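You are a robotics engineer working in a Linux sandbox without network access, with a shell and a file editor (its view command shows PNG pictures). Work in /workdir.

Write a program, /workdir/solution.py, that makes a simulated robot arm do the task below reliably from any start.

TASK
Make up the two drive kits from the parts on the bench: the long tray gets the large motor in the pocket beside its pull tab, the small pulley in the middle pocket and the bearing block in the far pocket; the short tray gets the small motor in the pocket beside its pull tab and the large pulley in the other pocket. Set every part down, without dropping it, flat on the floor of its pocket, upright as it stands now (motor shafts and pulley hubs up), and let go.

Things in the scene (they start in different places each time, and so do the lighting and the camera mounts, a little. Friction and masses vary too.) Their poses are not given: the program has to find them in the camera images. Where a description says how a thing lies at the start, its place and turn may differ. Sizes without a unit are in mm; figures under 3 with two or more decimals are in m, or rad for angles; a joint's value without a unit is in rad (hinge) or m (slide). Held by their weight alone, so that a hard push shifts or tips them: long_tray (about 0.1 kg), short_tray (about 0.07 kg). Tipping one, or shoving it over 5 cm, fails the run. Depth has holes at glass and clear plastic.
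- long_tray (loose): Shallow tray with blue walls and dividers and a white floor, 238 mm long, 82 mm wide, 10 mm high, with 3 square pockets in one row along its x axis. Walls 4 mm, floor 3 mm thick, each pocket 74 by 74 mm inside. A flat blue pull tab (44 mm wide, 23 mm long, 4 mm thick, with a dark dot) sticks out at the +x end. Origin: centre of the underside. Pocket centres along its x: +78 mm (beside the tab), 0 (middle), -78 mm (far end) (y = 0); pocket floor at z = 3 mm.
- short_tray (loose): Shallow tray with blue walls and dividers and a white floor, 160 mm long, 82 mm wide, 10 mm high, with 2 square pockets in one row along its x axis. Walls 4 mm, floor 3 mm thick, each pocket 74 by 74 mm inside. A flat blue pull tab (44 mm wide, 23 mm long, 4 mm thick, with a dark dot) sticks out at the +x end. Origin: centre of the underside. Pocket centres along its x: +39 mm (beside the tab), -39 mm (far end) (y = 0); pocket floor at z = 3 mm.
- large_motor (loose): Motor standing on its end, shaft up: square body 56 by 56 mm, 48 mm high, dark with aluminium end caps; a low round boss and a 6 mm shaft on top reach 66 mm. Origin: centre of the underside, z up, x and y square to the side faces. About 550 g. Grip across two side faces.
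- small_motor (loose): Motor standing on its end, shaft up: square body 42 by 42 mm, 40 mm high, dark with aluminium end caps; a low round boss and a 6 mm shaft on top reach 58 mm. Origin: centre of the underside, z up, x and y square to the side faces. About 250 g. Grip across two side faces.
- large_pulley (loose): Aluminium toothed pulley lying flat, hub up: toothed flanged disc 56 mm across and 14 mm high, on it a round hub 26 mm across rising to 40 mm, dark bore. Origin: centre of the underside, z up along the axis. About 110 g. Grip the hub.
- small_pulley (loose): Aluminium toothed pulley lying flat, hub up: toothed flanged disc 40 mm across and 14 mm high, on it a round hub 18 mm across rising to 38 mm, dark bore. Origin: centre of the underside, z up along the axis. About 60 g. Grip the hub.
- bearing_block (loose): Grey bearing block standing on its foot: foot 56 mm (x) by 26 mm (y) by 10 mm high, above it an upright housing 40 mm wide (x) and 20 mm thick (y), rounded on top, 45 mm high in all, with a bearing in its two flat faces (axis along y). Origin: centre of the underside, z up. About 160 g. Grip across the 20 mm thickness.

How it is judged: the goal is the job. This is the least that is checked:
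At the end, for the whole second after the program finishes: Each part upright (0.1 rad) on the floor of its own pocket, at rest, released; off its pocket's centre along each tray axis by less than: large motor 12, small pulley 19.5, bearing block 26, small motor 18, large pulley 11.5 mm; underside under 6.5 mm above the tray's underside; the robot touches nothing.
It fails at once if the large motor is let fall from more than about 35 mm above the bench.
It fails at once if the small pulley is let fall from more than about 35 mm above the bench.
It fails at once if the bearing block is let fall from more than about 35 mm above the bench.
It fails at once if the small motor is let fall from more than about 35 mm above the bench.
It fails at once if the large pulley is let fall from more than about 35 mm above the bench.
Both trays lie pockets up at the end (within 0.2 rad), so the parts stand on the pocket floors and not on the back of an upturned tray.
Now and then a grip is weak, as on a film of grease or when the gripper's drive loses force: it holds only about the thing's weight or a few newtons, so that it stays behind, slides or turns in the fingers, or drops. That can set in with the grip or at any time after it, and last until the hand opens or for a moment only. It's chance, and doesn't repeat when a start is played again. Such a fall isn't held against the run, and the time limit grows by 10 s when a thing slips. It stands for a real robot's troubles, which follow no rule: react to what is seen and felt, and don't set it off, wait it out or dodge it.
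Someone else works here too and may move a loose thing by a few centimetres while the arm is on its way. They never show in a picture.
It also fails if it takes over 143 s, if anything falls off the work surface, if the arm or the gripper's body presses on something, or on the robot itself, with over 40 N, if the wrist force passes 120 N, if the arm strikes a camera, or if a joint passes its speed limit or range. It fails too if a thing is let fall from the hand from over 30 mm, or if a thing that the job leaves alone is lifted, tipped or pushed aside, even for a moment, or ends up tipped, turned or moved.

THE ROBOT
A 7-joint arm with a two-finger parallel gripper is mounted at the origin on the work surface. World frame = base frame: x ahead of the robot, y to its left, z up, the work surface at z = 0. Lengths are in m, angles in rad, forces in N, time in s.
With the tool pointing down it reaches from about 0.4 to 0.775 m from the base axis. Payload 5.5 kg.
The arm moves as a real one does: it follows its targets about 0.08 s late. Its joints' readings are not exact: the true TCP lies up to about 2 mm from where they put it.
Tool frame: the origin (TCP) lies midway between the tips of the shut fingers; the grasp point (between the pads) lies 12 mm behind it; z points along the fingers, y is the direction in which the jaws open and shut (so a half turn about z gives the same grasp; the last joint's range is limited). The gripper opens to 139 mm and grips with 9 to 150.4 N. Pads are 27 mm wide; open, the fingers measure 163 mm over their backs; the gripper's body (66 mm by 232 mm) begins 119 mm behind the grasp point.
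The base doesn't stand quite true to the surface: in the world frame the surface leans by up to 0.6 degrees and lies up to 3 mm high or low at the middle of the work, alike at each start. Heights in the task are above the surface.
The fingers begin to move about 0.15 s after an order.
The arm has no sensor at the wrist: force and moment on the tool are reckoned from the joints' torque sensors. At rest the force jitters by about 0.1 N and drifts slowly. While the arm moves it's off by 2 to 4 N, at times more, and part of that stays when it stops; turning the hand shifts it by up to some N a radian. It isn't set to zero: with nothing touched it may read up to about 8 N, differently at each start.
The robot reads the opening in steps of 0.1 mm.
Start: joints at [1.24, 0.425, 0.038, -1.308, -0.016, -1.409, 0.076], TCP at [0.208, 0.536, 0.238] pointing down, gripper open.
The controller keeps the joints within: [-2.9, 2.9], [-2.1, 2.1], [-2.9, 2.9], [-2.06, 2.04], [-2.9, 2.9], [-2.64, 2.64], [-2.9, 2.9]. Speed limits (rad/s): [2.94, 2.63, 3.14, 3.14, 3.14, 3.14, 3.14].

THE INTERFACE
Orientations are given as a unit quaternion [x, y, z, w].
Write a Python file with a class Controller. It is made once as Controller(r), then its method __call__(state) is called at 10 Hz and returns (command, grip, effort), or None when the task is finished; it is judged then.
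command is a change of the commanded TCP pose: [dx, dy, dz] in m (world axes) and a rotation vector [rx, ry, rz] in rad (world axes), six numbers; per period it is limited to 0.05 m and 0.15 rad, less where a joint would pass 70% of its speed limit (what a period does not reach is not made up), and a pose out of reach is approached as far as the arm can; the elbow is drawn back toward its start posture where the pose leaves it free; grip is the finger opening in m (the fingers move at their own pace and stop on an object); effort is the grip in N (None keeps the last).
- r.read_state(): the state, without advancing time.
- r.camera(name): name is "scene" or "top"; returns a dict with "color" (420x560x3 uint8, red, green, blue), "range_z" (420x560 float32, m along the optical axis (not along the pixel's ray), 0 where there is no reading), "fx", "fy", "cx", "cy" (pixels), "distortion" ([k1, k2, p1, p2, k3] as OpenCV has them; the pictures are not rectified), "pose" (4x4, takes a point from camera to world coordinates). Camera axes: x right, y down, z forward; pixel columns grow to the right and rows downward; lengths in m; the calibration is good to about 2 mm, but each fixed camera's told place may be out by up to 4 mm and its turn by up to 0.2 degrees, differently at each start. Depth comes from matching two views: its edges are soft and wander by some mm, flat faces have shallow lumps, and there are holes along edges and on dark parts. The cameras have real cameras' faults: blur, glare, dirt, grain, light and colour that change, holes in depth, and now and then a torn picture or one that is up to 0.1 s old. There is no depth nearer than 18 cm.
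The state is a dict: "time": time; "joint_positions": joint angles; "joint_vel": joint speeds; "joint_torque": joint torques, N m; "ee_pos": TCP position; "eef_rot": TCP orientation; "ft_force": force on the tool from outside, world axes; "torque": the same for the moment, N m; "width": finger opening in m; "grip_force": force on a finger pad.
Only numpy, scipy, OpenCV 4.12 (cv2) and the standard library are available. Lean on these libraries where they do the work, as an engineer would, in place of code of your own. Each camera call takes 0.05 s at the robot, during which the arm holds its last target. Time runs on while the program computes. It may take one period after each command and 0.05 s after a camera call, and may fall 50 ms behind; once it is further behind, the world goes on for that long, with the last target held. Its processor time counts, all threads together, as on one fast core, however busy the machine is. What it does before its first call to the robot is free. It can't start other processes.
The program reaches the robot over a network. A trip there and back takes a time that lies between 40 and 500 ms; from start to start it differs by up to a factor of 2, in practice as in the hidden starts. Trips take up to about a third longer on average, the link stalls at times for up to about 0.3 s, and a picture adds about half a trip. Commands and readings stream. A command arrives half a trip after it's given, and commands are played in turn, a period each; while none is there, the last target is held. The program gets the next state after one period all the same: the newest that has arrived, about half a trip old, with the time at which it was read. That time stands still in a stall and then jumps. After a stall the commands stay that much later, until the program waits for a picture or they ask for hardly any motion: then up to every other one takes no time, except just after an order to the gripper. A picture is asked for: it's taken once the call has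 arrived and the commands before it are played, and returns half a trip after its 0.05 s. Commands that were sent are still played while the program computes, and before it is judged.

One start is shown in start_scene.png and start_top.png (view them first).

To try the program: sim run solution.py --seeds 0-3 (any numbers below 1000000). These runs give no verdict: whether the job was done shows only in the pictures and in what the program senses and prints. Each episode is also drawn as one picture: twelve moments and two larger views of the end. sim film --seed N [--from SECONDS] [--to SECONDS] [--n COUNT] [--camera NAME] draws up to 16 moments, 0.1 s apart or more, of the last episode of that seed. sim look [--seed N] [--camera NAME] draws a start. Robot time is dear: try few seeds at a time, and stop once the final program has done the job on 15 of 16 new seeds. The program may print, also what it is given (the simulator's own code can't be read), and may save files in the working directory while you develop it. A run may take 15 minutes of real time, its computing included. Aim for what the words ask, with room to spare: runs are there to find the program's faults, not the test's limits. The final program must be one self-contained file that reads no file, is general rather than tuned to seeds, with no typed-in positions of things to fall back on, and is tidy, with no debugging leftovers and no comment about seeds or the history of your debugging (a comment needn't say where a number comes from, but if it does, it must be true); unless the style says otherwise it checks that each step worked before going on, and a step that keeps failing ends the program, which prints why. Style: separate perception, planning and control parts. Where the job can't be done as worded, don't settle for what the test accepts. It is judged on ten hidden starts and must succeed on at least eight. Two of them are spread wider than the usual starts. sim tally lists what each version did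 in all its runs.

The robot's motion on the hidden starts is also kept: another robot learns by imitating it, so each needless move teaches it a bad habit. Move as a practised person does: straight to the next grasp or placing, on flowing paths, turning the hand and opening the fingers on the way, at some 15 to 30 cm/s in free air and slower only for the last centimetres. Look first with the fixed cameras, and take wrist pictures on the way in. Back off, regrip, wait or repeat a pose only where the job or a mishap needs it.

```bash
cd /workdir; ls -la; sim --help; nproc; python3 -c "import cv2,scipy,numpy;print(cv2.__version__,scipy.__version__,numpy.__version__)"
```

View /workdir/start_scene.png

View /workdir/start_top.png

```text
total 564
drwxr-xr-x  3 agent agent   4096 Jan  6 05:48 .
drwxr-xr-x 23 root  root    4096 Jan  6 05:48 ..
drwxr-xr-x  2 agent agent   4096 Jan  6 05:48 pics
-rw-r--r--  1 agent agent 307071 Jan  1  1970 start_scene.png
-rw-r--r--  1 agent agent 253989 Jan  1  1970 start_top.png
usage: sim [-h] {run,look,film,tally} ...

positional arguments:
  {run,look,film,tally}

options:
  -h, --help            show this help message and exit
4
4.12.0 1.16.1 2.3.5
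```

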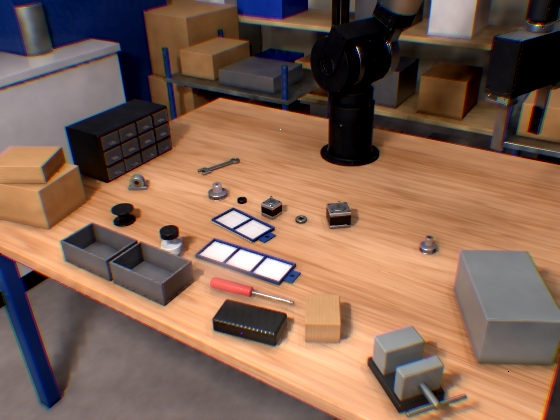

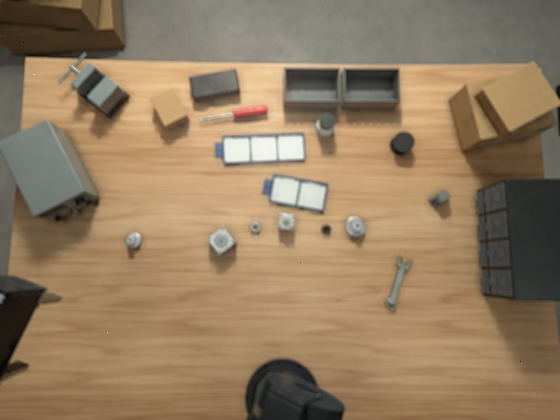

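```bash
cd /workdir; for c in run look film tally; do sim $c --help; done; ls pics; sim tally; python3 -c "import matplotlib; print(matplotlib.__version__)"
```

```text
usage: sim run [-h] [--seeds SEEDS] [--film] program

positional arguments:
  program

options:
  -h, --help     show this help message and exit
  --seeds SEEDS
  --film
usage: sim look [-h] [--seed SEED] [--camera CAMERA]

options:
  -h, --help       show this help message and exit
  --seed SEED
  --camera CAMERA
usage: sim film [-h] [--seed SEED] [--from START] [--to STOP] [--n N]
                [--camera CAMERA]

options:
  -h, --help       show this help message and exit
  --seed SEED
  --from START
  --to STOP
  --n N
  --camera CAMERA
usage: sim tally [-h] [program]

positional arguments:
  program

options:
  -h, --help  show this help message and exit
no runs yet
Traceback (most recent call last):
  File "<string>", line 1, in <module>
    import matplotlib; print(matplotlib.__version__)
    ^^^^^^^^^^^^^^^^^
ModuleNotFoundError: No module named 'matplotlib'
```

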